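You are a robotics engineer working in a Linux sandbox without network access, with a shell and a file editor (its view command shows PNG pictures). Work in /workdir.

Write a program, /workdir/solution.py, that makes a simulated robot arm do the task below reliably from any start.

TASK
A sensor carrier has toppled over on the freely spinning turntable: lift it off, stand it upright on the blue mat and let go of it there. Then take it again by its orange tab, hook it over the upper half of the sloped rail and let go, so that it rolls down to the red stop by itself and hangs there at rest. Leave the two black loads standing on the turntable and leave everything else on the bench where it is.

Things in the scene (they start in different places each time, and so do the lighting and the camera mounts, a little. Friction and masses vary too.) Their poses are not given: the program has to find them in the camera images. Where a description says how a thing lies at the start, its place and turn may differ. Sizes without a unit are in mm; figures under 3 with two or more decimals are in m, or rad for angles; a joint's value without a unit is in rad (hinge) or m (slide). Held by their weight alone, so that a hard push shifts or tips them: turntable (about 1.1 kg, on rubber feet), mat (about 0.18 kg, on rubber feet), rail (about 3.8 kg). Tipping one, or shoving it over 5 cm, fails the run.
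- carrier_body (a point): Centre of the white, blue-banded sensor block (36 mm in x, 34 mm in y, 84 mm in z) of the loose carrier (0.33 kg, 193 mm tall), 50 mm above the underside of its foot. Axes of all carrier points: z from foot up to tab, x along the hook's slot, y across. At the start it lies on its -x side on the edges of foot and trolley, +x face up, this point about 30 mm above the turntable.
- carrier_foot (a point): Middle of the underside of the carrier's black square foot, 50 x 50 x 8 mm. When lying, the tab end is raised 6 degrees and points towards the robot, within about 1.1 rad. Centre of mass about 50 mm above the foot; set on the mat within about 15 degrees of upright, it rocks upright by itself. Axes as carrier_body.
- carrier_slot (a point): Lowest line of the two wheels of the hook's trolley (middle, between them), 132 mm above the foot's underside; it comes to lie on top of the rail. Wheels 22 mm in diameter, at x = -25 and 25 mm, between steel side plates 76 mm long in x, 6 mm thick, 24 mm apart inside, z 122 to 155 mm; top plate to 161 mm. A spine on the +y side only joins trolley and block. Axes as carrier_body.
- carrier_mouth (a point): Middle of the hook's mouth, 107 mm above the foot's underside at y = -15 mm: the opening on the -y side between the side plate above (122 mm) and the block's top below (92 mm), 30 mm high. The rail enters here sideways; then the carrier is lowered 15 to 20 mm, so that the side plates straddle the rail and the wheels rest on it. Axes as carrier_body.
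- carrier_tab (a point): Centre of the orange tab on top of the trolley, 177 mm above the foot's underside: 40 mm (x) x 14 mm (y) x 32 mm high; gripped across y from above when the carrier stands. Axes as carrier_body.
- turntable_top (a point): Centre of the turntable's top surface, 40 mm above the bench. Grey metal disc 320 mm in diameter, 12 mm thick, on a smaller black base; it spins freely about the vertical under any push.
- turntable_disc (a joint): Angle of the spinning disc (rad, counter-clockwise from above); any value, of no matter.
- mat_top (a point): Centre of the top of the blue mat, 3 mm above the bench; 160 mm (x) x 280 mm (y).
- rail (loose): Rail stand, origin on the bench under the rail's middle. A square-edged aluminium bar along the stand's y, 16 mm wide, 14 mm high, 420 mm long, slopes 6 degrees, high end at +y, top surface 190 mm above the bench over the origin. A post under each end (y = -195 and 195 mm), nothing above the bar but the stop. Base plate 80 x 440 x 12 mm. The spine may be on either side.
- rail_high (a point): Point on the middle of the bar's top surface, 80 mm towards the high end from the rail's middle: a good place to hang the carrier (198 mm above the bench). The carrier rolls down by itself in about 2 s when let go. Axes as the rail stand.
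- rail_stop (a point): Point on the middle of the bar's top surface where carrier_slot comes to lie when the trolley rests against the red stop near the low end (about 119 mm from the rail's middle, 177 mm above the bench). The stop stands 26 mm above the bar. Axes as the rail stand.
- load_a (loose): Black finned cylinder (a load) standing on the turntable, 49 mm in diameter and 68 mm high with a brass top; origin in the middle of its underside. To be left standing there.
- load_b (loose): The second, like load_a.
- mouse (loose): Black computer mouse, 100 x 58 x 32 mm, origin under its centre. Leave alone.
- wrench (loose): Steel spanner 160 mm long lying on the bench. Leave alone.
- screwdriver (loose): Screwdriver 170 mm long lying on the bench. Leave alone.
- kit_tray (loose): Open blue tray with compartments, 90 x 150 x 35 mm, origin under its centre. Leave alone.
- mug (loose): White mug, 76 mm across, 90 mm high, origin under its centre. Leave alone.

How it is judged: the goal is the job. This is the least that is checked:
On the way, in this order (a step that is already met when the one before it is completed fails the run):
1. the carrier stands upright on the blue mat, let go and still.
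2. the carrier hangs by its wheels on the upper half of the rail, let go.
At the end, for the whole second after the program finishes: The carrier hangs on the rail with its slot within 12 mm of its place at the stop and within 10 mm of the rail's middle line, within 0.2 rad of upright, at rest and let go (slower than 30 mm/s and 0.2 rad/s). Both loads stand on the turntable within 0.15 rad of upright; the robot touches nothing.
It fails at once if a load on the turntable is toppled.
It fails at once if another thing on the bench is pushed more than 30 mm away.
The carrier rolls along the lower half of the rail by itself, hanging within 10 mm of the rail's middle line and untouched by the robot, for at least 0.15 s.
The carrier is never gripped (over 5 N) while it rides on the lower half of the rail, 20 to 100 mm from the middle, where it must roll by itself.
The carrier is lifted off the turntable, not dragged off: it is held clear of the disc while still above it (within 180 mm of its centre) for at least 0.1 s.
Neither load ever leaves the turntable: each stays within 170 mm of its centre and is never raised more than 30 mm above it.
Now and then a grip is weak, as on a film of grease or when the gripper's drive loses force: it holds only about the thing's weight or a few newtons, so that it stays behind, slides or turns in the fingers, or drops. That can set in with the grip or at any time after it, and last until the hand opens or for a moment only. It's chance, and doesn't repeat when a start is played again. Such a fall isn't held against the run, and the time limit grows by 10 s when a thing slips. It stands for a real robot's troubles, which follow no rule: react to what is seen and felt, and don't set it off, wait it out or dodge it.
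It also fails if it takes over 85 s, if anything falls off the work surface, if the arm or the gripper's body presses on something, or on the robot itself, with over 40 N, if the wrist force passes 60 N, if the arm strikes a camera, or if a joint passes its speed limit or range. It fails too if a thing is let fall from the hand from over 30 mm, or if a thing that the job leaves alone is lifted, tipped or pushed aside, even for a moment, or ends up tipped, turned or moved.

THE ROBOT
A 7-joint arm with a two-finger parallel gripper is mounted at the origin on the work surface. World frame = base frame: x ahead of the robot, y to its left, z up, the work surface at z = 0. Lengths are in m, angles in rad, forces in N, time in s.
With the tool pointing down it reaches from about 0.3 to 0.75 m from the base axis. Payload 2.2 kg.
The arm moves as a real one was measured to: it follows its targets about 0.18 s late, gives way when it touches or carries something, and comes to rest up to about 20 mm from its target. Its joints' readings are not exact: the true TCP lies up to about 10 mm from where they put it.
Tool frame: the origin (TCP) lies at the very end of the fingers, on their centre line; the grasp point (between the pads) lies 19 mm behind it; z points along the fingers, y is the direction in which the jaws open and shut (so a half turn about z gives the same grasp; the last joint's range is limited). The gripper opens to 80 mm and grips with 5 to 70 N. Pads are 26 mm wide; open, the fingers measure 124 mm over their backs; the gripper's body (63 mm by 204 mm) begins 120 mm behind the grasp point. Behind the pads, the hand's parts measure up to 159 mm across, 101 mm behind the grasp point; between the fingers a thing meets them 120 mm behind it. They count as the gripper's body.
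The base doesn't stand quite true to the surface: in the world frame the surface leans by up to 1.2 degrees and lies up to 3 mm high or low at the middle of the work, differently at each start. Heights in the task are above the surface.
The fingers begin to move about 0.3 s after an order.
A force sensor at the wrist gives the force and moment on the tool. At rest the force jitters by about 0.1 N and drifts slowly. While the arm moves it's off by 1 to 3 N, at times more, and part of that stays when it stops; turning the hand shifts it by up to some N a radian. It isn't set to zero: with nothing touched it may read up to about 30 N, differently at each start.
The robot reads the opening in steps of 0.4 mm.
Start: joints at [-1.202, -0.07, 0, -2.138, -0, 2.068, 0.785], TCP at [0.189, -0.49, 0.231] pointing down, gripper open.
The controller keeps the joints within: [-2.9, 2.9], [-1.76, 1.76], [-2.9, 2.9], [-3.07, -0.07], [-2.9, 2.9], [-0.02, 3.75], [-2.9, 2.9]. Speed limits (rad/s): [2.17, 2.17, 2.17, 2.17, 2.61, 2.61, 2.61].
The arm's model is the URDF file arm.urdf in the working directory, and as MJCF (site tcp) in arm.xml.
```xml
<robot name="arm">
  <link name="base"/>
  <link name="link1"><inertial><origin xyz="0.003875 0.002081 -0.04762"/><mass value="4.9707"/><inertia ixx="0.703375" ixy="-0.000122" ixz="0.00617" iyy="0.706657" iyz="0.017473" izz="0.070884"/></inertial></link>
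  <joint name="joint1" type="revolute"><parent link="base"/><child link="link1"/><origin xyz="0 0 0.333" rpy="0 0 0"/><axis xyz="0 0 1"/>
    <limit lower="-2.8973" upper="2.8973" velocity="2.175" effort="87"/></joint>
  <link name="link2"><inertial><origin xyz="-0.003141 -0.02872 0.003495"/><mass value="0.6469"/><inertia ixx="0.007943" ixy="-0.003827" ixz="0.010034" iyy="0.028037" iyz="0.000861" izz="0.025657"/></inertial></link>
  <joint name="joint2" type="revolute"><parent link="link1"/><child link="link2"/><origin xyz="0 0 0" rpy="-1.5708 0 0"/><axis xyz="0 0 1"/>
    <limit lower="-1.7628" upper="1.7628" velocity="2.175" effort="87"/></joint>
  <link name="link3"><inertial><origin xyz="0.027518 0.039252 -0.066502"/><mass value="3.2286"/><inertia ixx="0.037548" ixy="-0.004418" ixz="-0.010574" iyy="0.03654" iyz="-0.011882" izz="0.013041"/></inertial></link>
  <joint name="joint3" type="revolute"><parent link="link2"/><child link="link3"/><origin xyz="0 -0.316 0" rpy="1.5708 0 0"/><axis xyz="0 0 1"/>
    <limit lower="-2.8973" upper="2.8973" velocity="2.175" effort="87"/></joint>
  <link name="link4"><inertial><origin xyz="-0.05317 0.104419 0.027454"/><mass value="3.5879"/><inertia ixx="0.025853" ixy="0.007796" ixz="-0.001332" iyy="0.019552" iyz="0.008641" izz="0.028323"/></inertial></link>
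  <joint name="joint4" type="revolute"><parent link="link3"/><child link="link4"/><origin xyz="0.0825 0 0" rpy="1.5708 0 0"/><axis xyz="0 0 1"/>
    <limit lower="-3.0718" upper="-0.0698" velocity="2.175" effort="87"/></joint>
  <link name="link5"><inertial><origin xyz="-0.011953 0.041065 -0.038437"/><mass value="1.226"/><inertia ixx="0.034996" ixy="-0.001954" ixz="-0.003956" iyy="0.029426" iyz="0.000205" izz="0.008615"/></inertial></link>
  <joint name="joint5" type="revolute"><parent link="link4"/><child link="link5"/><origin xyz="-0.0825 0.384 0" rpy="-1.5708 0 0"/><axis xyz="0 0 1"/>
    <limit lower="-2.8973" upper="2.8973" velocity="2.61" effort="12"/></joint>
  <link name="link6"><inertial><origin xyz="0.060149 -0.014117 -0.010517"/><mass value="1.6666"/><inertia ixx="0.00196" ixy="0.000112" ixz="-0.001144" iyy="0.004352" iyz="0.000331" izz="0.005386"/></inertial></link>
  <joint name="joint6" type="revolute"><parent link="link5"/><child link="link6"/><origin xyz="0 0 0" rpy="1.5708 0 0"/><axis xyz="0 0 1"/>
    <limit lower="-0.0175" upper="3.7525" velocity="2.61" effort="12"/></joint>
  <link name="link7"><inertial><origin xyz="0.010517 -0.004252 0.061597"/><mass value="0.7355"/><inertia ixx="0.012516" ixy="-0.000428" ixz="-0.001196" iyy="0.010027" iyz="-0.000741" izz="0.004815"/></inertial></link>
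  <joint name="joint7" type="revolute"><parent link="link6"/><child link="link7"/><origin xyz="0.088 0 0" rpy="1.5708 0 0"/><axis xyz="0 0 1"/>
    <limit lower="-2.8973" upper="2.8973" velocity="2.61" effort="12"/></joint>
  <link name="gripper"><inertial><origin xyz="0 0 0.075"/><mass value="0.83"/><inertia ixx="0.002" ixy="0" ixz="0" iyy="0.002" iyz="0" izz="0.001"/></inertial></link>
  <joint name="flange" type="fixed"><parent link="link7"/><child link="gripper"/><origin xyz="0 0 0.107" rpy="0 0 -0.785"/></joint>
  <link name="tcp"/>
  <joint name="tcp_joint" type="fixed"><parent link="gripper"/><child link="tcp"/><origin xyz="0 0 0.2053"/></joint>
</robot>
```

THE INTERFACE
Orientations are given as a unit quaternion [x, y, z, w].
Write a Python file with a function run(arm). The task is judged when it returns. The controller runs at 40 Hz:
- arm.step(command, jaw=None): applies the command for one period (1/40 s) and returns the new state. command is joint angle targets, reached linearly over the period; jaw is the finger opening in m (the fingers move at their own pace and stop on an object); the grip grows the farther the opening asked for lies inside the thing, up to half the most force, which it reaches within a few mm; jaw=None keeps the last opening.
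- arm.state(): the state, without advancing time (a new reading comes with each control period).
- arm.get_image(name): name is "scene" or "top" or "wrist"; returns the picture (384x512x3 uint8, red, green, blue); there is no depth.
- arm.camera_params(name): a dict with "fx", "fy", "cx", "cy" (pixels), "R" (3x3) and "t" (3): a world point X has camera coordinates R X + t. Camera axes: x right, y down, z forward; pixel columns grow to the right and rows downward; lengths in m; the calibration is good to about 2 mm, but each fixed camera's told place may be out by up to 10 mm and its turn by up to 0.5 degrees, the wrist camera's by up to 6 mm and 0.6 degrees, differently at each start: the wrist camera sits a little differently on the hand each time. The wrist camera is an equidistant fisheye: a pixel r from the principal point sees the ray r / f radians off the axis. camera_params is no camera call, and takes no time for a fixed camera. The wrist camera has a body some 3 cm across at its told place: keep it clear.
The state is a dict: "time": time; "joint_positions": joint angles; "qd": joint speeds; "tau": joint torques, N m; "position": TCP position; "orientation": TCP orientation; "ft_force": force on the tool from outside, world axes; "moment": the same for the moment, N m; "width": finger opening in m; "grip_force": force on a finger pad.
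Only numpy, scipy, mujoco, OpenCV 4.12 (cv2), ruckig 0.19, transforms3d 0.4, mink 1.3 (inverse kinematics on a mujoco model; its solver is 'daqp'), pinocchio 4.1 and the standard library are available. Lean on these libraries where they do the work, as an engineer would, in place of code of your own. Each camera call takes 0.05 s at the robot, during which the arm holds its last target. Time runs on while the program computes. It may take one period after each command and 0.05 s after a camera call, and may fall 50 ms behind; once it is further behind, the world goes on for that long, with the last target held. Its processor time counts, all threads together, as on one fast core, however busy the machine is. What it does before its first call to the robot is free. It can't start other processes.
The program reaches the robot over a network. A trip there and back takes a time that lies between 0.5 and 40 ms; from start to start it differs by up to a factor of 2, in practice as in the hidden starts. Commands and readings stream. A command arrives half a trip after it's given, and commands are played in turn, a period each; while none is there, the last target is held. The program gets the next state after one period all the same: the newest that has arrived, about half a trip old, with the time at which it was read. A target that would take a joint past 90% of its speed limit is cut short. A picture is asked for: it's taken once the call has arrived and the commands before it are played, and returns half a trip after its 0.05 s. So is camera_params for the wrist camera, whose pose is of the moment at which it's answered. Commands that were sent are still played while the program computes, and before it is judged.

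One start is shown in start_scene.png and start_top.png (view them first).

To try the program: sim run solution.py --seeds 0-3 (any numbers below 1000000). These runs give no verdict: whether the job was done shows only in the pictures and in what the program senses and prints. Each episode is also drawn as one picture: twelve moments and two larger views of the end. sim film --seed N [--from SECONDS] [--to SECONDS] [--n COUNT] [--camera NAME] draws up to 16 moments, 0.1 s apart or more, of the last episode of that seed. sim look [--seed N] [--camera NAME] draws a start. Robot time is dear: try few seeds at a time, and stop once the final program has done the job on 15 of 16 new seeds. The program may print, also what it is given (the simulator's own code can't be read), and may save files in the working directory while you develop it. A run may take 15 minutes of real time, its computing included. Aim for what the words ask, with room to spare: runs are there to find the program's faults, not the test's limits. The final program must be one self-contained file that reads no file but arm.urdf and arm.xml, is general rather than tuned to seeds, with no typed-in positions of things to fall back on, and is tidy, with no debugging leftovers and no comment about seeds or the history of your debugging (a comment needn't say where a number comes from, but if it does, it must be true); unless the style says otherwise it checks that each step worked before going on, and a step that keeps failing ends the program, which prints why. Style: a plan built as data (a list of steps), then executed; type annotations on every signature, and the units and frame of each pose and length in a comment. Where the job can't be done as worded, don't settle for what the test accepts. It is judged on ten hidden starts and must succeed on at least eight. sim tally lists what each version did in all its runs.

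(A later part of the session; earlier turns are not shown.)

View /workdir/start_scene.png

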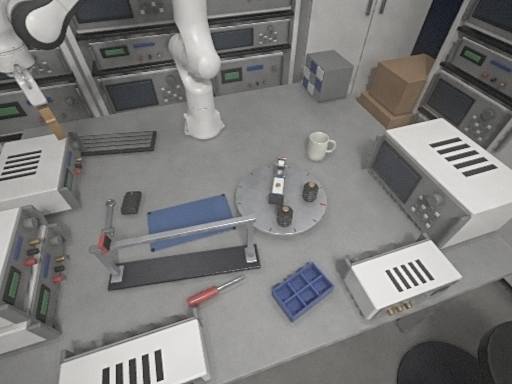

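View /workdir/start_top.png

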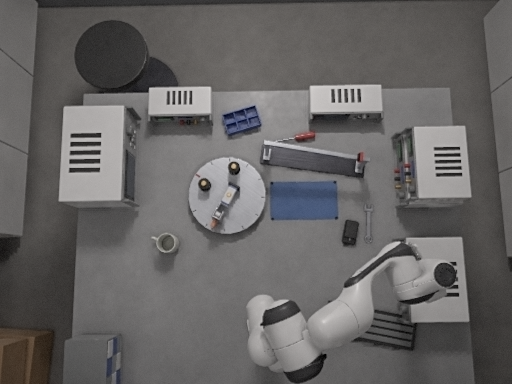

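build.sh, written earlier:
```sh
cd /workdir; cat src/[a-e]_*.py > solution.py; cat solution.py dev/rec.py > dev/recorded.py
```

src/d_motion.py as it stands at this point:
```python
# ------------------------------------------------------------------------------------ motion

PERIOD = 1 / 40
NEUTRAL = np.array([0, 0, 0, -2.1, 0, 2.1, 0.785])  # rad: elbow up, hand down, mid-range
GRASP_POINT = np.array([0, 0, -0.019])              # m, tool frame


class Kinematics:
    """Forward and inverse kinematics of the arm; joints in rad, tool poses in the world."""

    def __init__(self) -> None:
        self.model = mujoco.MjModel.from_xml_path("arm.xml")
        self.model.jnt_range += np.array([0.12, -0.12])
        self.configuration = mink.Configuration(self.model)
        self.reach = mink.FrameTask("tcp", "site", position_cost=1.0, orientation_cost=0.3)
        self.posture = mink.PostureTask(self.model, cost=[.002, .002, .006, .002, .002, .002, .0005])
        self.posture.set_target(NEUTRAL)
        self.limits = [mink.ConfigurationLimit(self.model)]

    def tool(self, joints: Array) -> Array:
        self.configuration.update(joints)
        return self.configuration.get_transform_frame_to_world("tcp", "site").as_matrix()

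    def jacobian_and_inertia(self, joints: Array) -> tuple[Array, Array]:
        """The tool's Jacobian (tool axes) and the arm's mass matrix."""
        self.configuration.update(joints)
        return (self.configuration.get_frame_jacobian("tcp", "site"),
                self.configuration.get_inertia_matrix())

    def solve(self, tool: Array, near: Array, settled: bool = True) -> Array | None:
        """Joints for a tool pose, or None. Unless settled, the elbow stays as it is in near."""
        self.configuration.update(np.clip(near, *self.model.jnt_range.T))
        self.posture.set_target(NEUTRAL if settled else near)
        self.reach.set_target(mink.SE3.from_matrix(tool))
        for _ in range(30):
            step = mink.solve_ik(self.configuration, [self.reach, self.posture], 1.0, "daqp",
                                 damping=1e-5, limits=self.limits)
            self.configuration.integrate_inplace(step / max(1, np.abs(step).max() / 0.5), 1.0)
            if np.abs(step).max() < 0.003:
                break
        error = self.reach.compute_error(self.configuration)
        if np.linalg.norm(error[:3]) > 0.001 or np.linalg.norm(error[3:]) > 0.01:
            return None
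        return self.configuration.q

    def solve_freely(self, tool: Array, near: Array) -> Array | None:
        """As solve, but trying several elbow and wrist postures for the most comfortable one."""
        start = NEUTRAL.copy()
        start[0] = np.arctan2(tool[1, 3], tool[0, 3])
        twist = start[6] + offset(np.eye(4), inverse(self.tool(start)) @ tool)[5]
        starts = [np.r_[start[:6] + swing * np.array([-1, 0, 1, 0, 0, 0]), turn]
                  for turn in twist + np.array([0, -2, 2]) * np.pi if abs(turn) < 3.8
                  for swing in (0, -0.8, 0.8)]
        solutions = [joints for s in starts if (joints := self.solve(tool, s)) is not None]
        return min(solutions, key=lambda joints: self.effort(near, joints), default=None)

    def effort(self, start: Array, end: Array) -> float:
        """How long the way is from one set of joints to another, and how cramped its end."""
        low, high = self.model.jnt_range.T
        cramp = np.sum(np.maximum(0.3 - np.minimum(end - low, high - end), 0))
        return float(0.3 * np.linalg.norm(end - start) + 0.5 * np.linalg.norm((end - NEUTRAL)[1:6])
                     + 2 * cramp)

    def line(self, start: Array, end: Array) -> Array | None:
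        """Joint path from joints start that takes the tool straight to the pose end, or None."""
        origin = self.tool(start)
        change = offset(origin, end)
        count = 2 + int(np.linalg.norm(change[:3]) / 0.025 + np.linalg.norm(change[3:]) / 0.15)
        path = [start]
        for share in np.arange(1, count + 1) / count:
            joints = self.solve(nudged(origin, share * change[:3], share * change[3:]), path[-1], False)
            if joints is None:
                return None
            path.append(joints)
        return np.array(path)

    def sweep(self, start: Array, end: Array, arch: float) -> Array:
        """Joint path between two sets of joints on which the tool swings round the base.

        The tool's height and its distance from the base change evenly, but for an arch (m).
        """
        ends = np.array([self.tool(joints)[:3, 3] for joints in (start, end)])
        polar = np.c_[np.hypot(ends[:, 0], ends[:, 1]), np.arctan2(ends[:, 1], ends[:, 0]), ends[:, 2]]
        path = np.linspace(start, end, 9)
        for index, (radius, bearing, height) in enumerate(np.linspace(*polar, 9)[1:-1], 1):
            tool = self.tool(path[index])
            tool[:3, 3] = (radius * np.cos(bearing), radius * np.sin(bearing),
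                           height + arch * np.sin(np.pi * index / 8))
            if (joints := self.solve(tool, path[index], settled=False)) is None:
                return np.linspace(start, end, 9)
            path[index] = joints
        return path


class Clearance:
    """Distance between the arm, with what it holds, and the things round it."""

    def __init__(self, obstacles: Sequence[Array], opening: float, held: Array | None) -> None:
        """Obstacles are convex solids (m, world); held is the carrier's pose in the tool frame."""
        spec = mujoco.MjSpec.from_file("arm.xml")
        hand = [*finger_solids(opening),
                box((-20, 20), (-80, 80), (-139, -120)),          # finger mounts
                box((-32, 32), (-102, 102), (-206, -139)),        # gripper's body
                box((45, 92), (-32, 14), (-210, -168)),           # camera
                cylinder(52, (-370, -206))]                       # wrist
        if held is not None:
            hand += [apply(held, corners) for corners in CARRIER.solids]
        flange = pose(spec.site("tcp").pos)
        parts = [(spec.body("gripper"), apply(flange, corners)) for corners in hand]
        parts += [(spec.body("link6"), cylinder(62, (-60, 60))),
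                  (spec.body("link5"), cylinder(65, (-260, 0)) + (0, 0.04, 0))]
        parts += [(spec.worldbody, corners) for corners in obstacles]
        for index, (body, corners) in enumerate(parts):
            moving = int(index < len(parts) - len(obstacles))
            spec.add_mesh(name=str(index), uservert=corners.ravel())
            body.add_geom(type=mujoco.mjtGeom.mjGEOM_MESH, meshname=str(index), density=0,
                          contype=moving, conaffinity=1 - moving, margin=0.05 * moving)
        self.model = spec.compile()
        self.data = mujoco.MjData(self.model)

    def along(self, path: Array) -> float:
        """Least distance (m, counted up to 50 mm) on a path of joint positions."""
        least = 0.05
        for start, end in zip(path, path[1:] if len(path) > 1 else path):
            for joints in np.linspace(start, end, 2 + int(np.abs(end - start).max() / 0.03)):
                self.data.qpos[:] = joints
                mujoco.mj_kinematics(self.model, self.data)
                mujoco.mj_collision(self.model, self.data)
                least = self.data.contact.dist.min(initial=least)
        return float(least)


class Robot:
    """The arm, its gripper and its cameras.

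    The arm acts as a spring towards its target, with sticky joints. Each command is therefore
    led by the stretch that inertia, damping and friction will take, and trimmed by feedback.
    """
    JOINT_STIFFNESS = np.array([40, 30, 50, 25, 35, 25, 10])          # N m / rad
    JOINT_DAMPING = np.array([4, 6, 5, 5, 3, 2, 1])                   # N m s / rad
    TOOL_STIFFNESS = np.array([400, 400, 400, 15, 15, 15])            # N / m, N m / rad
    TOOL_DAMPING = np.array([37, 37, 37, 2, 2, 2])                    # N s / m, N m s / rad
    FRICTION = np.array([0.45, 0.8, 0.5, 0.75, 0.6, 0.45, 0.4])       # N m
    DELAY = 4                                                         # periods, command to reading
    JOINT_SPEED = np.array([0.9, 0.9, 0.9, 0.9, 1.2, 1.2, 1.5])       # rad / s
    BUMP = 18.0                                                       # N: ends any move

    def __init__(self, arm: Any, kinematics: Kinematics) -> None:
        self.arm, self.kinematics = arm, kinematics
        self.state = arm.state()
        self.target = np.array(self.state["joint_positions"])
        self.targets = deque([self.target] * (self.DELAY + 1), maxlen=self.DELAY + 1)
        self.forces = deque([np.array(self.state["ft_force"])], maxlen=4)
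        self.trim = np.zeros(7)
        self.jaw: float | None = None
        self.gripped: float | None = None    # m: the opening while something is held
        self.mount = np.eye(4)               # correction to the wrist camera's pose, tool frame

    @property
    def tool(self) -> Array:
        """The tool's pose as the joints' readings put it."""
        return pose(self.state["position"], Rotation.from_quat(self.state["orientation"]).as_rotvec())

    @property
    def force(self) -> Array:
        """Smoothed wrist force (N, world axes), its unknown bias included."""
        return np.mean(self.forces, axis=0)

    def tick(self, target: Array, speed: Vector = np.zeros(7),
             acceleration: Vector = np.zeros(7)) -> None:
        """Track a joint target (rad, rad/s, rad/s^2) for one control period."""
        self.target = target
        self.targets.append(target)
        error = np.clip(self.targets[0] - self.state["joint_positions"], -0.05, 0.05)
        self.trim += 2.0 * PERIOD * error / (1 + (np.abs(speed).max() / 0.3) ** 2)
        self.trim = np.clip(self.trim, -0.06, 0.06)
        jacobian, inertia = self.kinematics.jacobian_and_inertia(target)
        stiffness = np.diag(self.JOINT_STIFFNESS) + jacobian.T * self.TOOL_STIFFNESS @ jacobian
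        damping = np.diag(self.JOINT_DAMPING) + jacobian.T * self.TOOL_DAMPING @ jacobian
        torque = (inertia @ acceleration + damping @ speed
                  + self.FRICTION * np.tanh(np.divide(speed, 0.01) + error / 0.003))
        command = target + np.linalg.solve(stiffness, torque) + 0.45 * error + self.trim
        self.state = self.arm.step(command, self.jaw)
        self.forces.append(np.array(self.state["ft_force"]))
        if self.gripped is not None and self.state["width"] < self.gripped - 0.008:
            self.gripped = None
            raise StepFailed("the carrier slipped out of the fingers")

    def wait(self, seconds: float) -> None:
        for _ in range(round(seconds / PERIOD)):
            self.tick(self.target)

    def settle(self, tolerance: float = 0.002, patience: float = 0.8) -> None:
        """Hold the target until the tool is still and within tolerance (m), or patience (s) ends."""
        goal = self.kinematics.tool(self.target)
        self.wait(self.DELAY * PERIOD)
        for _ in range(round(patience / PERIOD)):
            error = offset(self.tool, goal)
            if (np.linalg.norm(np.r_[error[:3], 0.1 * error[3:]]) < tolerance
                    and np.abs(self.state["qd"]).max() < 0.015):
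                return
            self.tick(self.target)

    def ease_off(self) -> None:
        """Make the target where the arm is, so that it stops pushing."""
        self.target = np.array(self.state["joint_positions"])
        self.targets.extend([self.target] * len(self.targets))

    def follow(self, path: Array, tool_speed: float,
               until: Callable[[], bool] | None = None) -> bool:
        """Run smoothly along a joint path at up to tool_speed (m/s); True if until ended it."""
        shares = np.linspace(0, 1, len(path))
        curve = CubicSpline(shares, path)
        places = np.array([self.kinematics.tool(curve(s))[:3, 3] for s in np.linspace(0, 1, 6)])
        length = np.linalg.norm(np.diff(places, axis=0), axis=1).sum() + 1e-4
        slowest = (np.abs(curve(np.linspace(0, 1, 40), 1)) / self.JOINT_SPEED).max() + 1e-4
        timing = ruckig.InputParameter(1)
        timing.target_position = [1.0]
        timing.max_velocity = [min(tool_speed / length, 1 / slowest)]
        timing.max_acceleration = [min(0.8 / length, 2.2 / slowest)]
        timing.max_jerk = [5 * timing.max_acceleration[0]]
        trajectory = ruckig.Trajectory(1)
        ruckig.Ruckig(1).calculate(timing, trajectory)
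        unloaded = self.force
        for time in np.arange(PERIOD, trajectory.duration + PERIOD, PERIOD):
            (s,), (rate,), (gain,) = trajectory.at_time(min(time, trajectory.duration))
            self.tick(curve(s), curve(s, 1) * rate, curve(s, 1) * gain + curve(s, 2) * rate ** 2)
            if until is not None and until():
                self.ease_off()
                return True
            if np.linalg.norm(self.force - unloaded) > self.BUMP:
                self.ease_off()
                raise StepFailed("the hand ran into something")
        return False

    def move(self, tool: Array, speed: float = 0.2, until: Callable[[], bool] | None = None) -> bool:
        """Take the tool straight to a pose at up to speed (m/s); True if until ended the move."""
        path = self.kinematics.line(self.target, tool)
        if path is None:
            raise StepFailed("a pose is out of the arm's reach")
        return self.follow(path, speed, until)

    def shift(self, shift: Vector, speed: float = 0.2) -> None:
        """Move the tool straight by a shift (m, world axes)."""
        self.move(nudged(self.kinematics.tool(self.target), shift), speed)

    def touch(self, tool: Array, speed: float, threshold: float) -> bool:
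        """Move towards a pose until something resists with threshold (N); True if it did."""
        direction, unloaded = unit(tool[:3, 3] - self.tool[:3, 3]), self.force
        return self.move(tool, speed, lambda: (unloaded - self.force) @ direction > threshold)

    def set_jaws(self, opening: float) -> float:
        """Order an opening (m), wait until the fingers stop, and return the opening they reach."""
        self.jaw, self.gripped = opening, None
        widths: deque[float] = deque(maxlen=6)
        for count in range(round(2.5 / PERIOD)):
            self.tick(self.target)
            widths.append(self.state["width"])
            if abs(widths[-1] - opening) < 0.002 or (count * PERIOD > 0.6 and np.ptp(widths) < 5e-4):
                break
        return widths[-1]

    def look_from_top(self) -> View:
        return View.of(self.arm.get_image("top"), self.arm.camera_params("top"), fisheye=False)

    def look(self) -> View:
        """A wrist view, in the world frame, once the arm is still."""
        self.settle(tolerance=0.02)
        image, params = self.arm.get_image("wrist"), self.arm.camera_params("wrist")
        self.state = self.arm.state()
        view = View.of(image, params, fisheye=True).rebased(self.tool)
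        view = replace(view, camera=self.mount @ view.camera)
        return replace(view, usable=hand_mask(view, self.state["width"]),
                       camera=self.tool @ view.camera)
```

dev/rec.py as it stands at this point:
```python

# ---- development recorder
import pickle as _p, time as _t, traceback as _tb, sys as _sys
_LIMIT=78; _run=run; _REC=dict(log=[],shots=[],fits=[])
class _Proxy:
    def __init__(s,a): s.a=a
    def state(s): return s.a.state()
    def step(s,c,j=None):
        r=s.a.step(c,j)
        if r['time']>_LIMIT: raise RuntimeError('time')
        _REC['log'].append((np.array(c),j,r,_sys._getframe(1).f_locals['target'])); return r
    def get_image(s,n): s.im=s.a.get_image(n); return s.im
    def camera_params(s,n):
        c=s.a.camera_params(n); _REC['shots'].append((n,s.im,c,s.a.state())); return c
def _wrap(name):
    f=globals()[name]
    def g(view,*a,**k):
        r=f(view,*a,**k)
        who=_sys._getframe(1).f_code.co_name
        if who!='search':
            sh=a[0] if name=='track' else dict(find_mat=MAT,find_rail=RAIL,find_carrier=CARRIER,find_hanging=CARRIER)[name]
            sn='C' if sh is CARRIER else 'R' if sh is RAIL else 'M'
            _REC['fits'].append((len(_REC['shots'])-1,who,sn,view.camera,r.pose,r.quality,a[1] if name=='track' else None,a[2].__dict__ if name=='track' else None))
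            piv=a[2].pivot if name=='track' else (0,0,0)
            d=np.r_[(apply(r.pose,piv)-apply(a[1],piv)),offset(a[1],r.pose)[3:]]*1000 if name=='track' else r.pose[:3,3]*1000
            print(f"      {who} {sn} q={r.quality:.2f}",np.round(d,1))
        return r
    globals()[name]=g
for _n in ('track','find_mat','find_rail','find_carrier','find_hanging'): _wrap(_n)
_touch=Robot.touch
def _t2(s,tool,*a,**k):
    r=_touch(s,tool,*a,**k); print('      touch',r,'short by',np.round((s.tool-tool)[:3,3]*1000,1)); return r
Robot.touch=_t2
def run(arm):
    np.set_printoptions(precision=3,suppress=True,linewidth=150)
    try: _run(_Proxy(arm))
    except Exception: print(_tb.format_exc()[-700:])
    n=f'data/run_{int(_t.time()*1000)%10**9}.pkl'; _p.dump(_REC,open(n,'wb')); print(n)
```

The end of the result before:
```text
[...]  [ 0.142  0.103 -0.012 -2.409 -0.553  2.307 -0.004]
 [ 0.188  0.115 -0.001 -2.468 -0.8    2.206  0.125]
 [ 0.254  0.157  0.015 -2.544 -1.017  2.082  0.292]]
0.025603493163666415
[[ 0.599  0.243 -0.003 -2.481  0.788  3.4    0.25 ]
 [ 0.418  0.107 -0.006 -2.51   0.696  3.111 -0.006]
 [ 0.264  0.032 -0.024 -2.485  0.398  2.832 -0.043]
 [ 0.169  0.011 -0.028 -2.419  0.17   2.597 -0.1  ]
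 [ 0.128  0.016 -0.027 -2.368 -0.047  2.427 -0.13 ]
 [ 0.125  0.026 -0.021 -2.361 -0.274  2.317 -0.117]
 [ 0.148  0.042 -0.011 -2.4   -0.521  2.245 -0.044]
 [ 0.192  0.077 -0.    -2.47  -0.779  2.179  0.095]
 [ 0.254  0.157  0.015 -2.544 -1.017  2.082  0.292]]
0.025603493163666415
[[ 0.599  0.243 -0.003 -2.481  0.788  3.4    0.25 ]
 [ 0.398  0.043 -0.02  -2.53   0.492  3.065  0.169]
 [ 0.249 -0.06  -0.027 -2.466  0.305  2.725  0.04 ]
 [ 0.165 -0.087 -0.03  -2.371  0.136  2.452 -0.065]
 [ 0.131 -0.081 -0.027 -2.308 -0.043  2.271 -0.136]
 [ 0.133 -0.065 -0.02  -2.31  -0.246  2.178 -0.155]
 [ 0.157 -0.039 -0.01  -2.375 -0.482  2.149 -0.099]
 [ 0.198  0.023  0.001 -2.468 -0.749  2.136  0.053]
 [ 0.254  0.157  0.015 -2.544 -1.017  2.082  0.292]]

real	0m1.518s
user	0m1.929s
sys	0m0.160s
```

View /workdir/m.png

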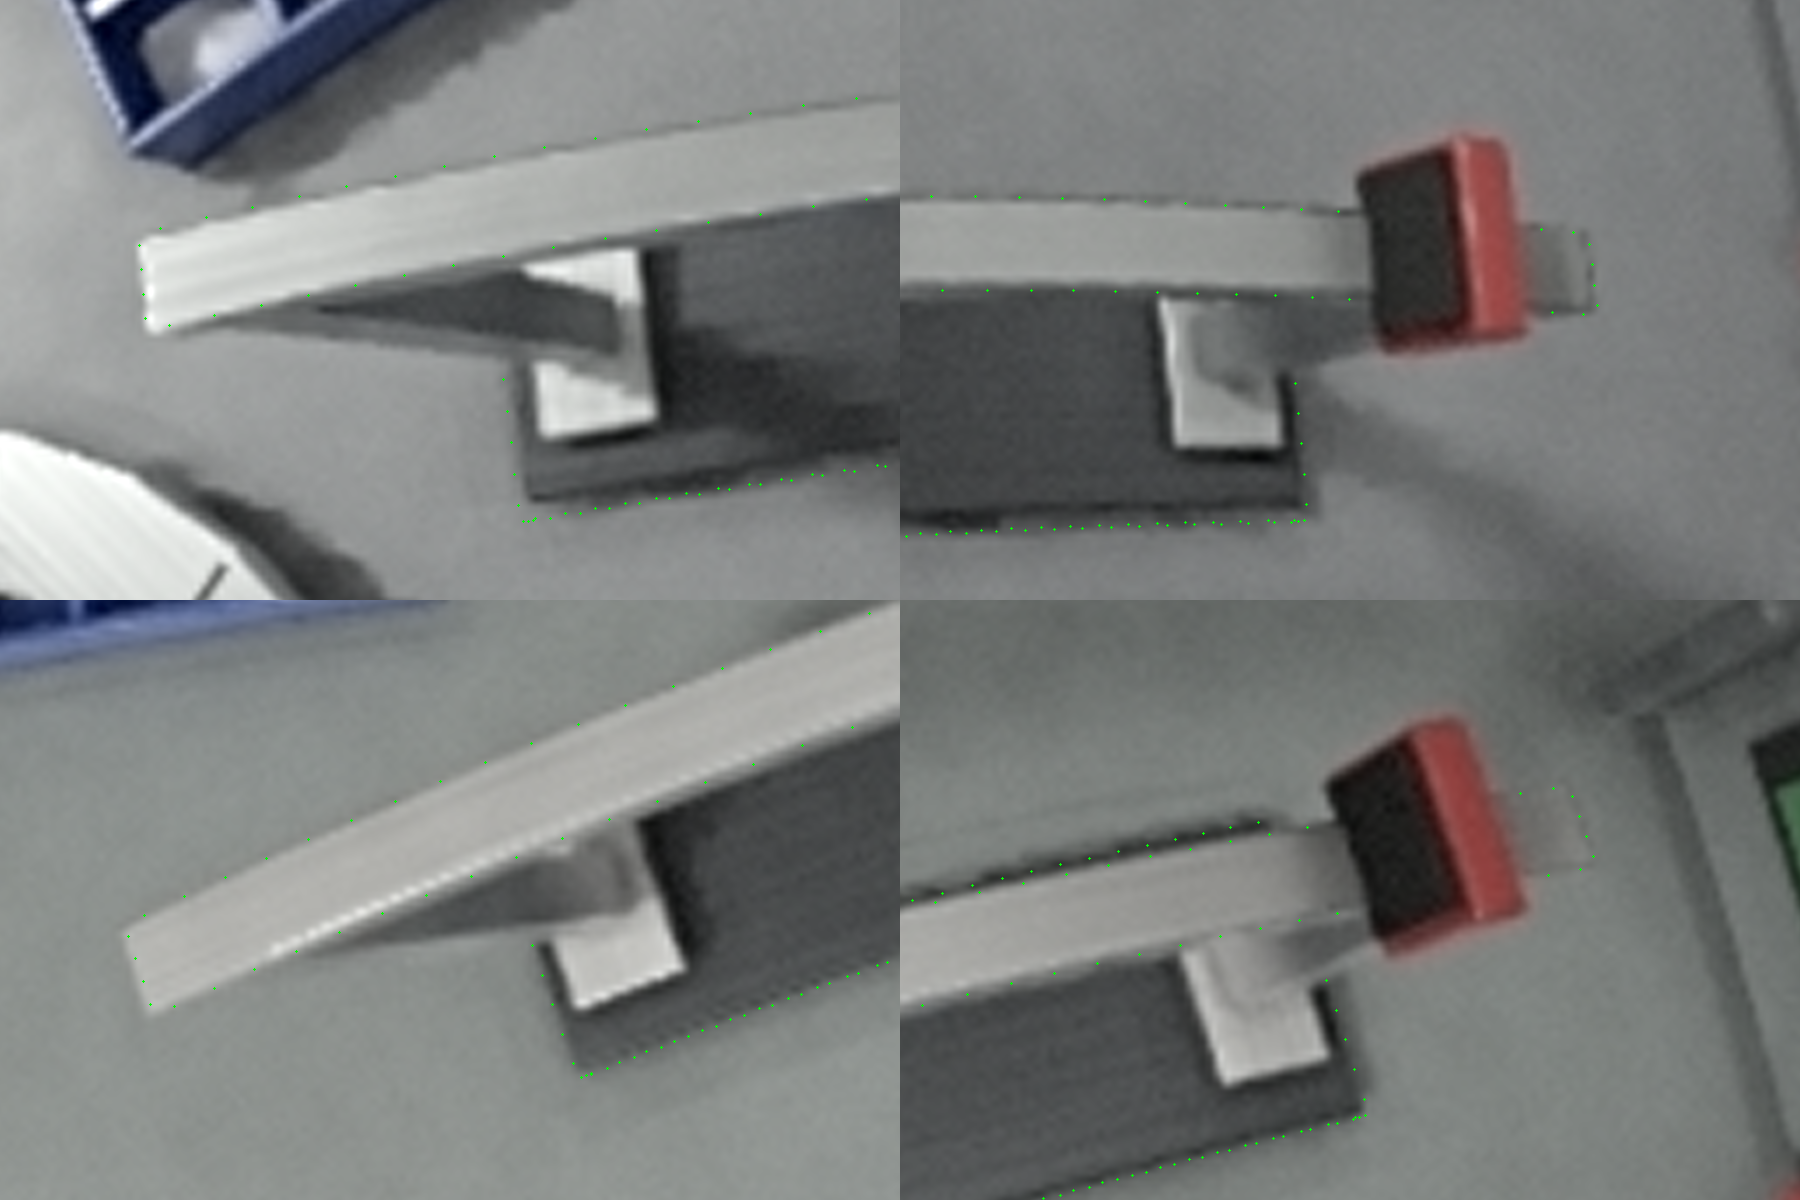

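```bash
cd /workdir; cat > dev/ed.py <<'E'
def sub(f,*pairs):
    s=open(f).read()
    for a,b in pairs:
        assert a in s,a
        s=s.replace(a,b)
    open(f,'w').write(s)
def between(f,a,b,new):
    s=open(f).read();i=s.index(a);j=s.index(b,i);open(f,'w').write(s[:i]+new+s[j:])
E
python - <<'E'
exec(open('dev/ed.py').read())
sub('src/d_motion.py',("        self.posture = mink.PostureTask(self.model, cost=[.002, .002, .006, .002, .002, .002, .0005])\n        self.posture.set_target(NEUTRAL)\n","        self.relax = mink.PostureTask(self.model, cost=np.array([2, 2, 6, 2, 2, 2, 0.5]) / 1000)\n        self.relax.set_target(NEUTRAL)\n        self.stay = mink.PostureTask(self.model, cost=0.003)\n"),
("        self.posture.set_target(NEUTRAL if settled else near)\n","        self.stay.set_target(near)\n        tasks = [self.reach, self.relax if settled else self.stay]\n"),
("""mink.solve_ik(self.configuration, [self.reach, self.posture], 1.0, "daqp",
                                 damping=1e-5, limits=self.limits)""","""mink.solve_ik(self.configuration, tasks, 1.0, "daqp", 1e-5, limits=self.limits)"""))
sub('dev/rec.py',("        if who!='search':","        if who!='search':"),("print(f\"      {who}","if not(who=='measure_hold' and a[2].shift[0]>.002 and np.abs(d[:3]).max()<3): print(f\"      {who}"))
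E
sh build.sh; sim run dev/recorded.py --seeds 1-3
```

```text
seed 1: ran (79.4 s, 7.77 s of it while the program computed)
  peaks (forces smoothed over 0.04 s; joint_speed as a share of its limit): {'wrist_N': 5.18, 'joint_speed': 0.57}
  printed:
          survey M q=0.85 [ 394.8 -141.1   -0.5]
          survey R q=0.46 [ 578.3 -184.4    1.2]
          survey M q=0.85 [ 401.8 -179.5    6.1]
          survey R q=0.36 [ 0.7 -0.5  1.2 -0.3  6.  -1.9]
      3.4 s  done: survey the bench
          find C q=0.55 [598.2 130.1  66.7]
          find C q=0.10 [ 605.3 -316.    56.1]
      6.7 s  done: find the carrier
          take C q=0.56 [-7.4  8.2 -2.6  9.3  9.  14.9]
          take C q=0.52 [-0.3  0.1 -0.5  5.8  1.3 -8.2]
          measure_hold C q=0.54 [ 0.5 -0.1 -0.2  0.8 -0.3 -0.1]
     14.3 s  done: pick it up
          measure_hold C q=0.57 [ 0.2 -0.1  0.2  1.   1.6  0.1]
          touch True short by [ 1.3 -0.1 14.4]
          stand_on_mat C q=0.53 [  4.3  -1.5   1.4   0.9   8.4 -15.1]
     23.6 s  done: stand it on the mat
          take C q=0.51 [ -6.4  -7.5  -2.  -22.1  -1.3 -11.3]
          take C q=0.43 [ 0.4  0.7 -1.8  0.1  0.   1.8]
          measure_hold C q=0.32 [ 1.7 -0.1  0.7  0.5  2.3 -0.5]
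          measure_hold C q=0.37 [  5.7  -0.   -4.2   0.1 -15.4  -0.2]
     30.7 s  FAILED: take it by the tab: the carrier has moved in the fingers
          touch True short by [ 0.5 -1.1 14.9]
          locate C q=0.68 [-0.7 -4.8 -2.4  8.3 17.7 -5.4]
     34.9 s  done: find the carrier
          take C q=0.53 [-0.1 -0.3  0.1  2.8 -1.7  1.7]
          take C q=0.44 [ 0.5  1.1 -0.2 -4.3  2.7  3.6]
     39.1 s  FAILED: take it by the tab: the carrier slipped out of the fingers
          locate C q=0.69 [-0.5 -1.6  0.4  3.4 -4.1  0.3]
     41.7 s  done: find the carrier
          take C q=0.51 [ 0.8  0.6 -0.1 -3.1 -5.5  1.4]
          take C q=0.43 [ 0.1  1.4 -0.3  3.8  0.1  2.1]
          measure_hold C q=0.30 [ 1.1 -0.1  0.5  0.7  0.2 -0.5]
          measure_hold C q=0.35 [  4.6  -0.1   0.4   0.6 -16.6  -0.5]
     46.5 s  done: take it by the tab
          measure_hold C q=0.33 [ -2.8  -0.1  -0.2   0.4 -17.1  -0.4]
          measure_at_rail R q=0.48 [ 0.3 -2.2 -0.1 -1.5  0.5  3.2]
          touch True short by [-18.   -4.4  -0.4]
          measure_hold C q=0.32 [-1.  -0.  -0.1  0.1 -3.8 -0.2]
          measure_at_rail R q=0.50 [-0.1 -0.8 -0.1 -0.5 -0.4 -3.2]
          touch True short by [-18.8  -4.6  -0.1]
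          measure_hold C q=0.59 [-0.5 -0.   0.1  0.2 -3.2 -0.2]
          measure_at_rail R q=0.49 [-0.4 -0.6  0.1 -0.6  1.4  0. ]
          touch True short by [-16.8  -4.2  -0.3]
     59.0 s  FAILED: hook it over the rail: the hook does not go over the bar
          touch True short by [ 1.4 -0.3 20.3]
          locate C q=0.48 [-1.1 -6.9 -0.5  2.4 -3.   2. ]
     64.3 s  done: find the carrier
          find_facing C q=0.30 [ 7.7  2.5 -0.4  6.5 -1.7 16.9]
          take C q=0.38 [ -6.6  -0.1  -0.   11.8   0.  -11.4]
          take C q=0.36 [ 0.1  0.9 -0.4  6.9 -0.2  0.1]
          measure_hold C q=0.29 [ 0.7 -0.   0.1  0.8  8.3 -0.3]
          measure_hold C q=0.28 [ 3.8 -0.   0.4  0.7 -8.2 -0.2]
          measure_hold C q=0.31 [ 3.8 -0.   0.4  0.1 -4.3  0.1]
     71.9 s  done: take it by the tab
          measure_hold C q=0.23 [ 0.2  0.  -0.   0.5  1.8 -0.1]
          measure_hold C q=0.25 [  4.4   0.   -0.5  -0.  -17.5   0.1]
          measure_at_rail R q=0.35 [ 2.3  0.5  0.  -0.  -1.1  1.3]
          touch True short by [-21.8  -4.8   0. ]
    le "/workdir/dev/recorded.py", line 863, in move
        return self.follow(path, speed, until)
               ~~~~~~~~~~~^^^^^^^^^^^^^^^^^^^^
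      File "/workdir/dev/recorded.py", line 849, in follow
        self.tick(curve(s), curve(s, 1) * rate, curve(s, 1) * gain + curve(s, 2) * rate ** 2)
        ~~~~~~~~~^^^^^^^^^^^^^^^^^^^^^^^^^^^^^^^^^^^^^^^^^^^^^^^^^^^^^^^^^^^^^^^^^^^^^^^^^^^^
      File "/workdir/dev/recorded.py", line 805, in tick
        self.state = self.arm.step(command, self.jaw)
                     ~~~~~~~~~~~~~^^^^^^^^^^^^^^^^^^^
      File "/workdir/dev/recorded.py", line 1466, in step
        if r['time']>_LIMIT: raise RuntimeError('time')
                             ^^^^^^^^^^^^^^^^^^^^^^^^^^
    RuntimeError: time
    
    data/run_222274621.pkl
seed 2: ran (46.12 s, 5.05 s of it while the program computed)
  peaks (forces smoothed over 0.04 s; joint_speed as a share of its limit): {'wrist_N': 4.99, 'joint_speed': 0.58}
  printed:
          survey M q=0.85 [ 403.4 -202.8   -1. ]
          survey R q=0.80 [ 638.1 -207.6   -0.1]
          survey M q=0.80 [ 385.8 -223.3   -1.5]
          survey R q=0.45 [ -1.8  -3.3  -0.7  -0.1   0.3 -10.7]
      3.4 s  done: survey the bench
          find C q=0.72 [501.7  24.5  68.7]
          find C q=0.14 [ 620.7 -322.    46.3]
      6.8 s  done: find the carrier
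          take C q=0.62 [-5.1  9.3  2.4 -9.   0.2 -7.7]
          take C q=0.57 [-0.4  0.7 -0.4  2.   1.4  5.9]
          measure_hold C q=0.53 [-1.1 -0.1 -0.6 -0.  -1.5 -0.4]
     14.7 s  done: pick it up
          measure_hold C q=0.45 [-0.1 -0.2  0.1  0.1 -0.5 -0.3]
          touch True short by [-0.1 -0.9 16.4]
          stand_on_mat C q=0.46 [  0.4  -1.4   1.1  -6.  -16.9   9.2]
     24.9 s  done: stand it on the mat
          take C q=0.51 [ -6.6  -5.7  -2.4 -15.1   9.6 -10.1]
          take C q=0.37 [ 0.1  0.7 -2.1 -2.7 -2.3  3.2]
          measure_hold C q=0.28 [1.2 0.  0.4 0.1 8.2 0.4]
          measure_hold C q=0.45 [  3.2   0.   -0.8   0.6 -51.5   0.5]
     31.7 s  done: take it by the tab
          measure_hold C q=0.48 [ 0.3  0.  -0.3  2.7 -8.9  0.5]
          measure_at_rail R q=0.55 [ 1.4  2.1  0.3  0.4 -0.9  5.8]
          touch False short by [ 0.  -0.2  0.4]
          touch True short by [ 1.7 -0.3  6.1]
     37.7 s  done: hook it over the rail
     39.4 s  done: let it go
          watch_it_roll R q=0.44 [ 2.1  7.4  0.4 -0.6  7.2 -1.4]
          watch_it_roll C q=0.25 [ 638.5 -331.6   41.2]
          <lambda> C q=0.25 [ 638.4 -331.5   41.2]
          <lambda> C q=0.26 [ 638.4 -331.6   41.2]
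          <lambda> C q=0.26 [ 638.5 -331.6   41.3]
     44.8 s  done: watch it roll to the stop
    data/run_222221648.pkl
seed 3: ran (47.17 s, 5.13 s of it while the program computed)
  peaks (forces smoothed over 0.04 s; joint_speed as a share of its limit): {'wrist_N': 4.73, 'joint_speed': 0.58}
  printed:
          survey M q=0.86 [418.3 -74.2  -0.8]
          survey R q=0.68 [ 606.2 -146.2    0.4]
          survey M q=0.86 [416.6 -79.6  -5.3]
          survey R q=0.62 [-3.  -2.   2.2  0.4  7.9 -9.8]
      3.6 s  done: survey the bench
          find C q=0.57 [605.3 242.6  65.3]
          find C q=0.05 [ 591.  -252.6   45.2]
      6.9 s  done: find the carrier
          take C q=0.56 [-1.9  7.7 -0.1 10.7 -8.8 16.2]
          take C q=0.60 [-1.4  2.6 -0.5  2.1 -1.  -2.3]
          measure_hold C q=0.61 [-0.2 -0.2 -0.  -1.1  1.2  1.3]
     18.8 s  done: pick it up
          measure_hold C q=0.56 [ 0.3 -0.1 -0.1 -0.3  0.3  0.3]
          touch True short by [-0.4 -0.7 18.2]
          stand_on_mat C q=0.57 [ -0.8  -0.6   1.3   2.  -28.8 -18.7]
     26.4 s  done: stand it on the mat
          take C q=0.50 [-5.3 -7.5 -0.8  0.8 -0.8 -3.5]
          take C q=0.60 [  0.2   0.7  -1.4 -17.6  -2.    0.9]
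          measure_hold C q=0.61 [ 2.7  0.   0.5 -1.4 -4.9 -0.3]
     33.3 s  done: take it by the tab
          measure_hold C q=0.56 [ 0.4  0.   0.1  0.5 -1.2  0.2]
          measure_at_rail R q=0.55 [-0.2  0.   0.3  0.4  2.5  1.4]
          touch False short by [ 0.  -0.2  0.4]
          touch True short by [ 0.3 -1.4 12.1]
     39.0 s  done: hook it over the rail
     40.7 s  done: let it go
          watch_it_roll R q=0.43 [-1.3  4.4 -0.7  1.5  5.3 -0.9]
          watch_it_roll C q=0.34 [ 593.1 -255.9   42.3]
          <lambda> C q=0.31 [ 591.5 -255.5   42.4]
          <lambda> C q=0.31 [ 591.3 -255.5   42.7]
          <lambda> C q=0.32 [ 591.4 -255.5   42.4]
     45.8 s  done: watch it roll to the stop
    data/run_222220369.pkl
seed 1 drawn, picture: /workdir/pics/film_8_1.png
seed 2 drawn, picture: /workdir/pics/film_8_2.png
seed 3 drawn, picture: /workdir/pics/film_8_3.png
3 run
```

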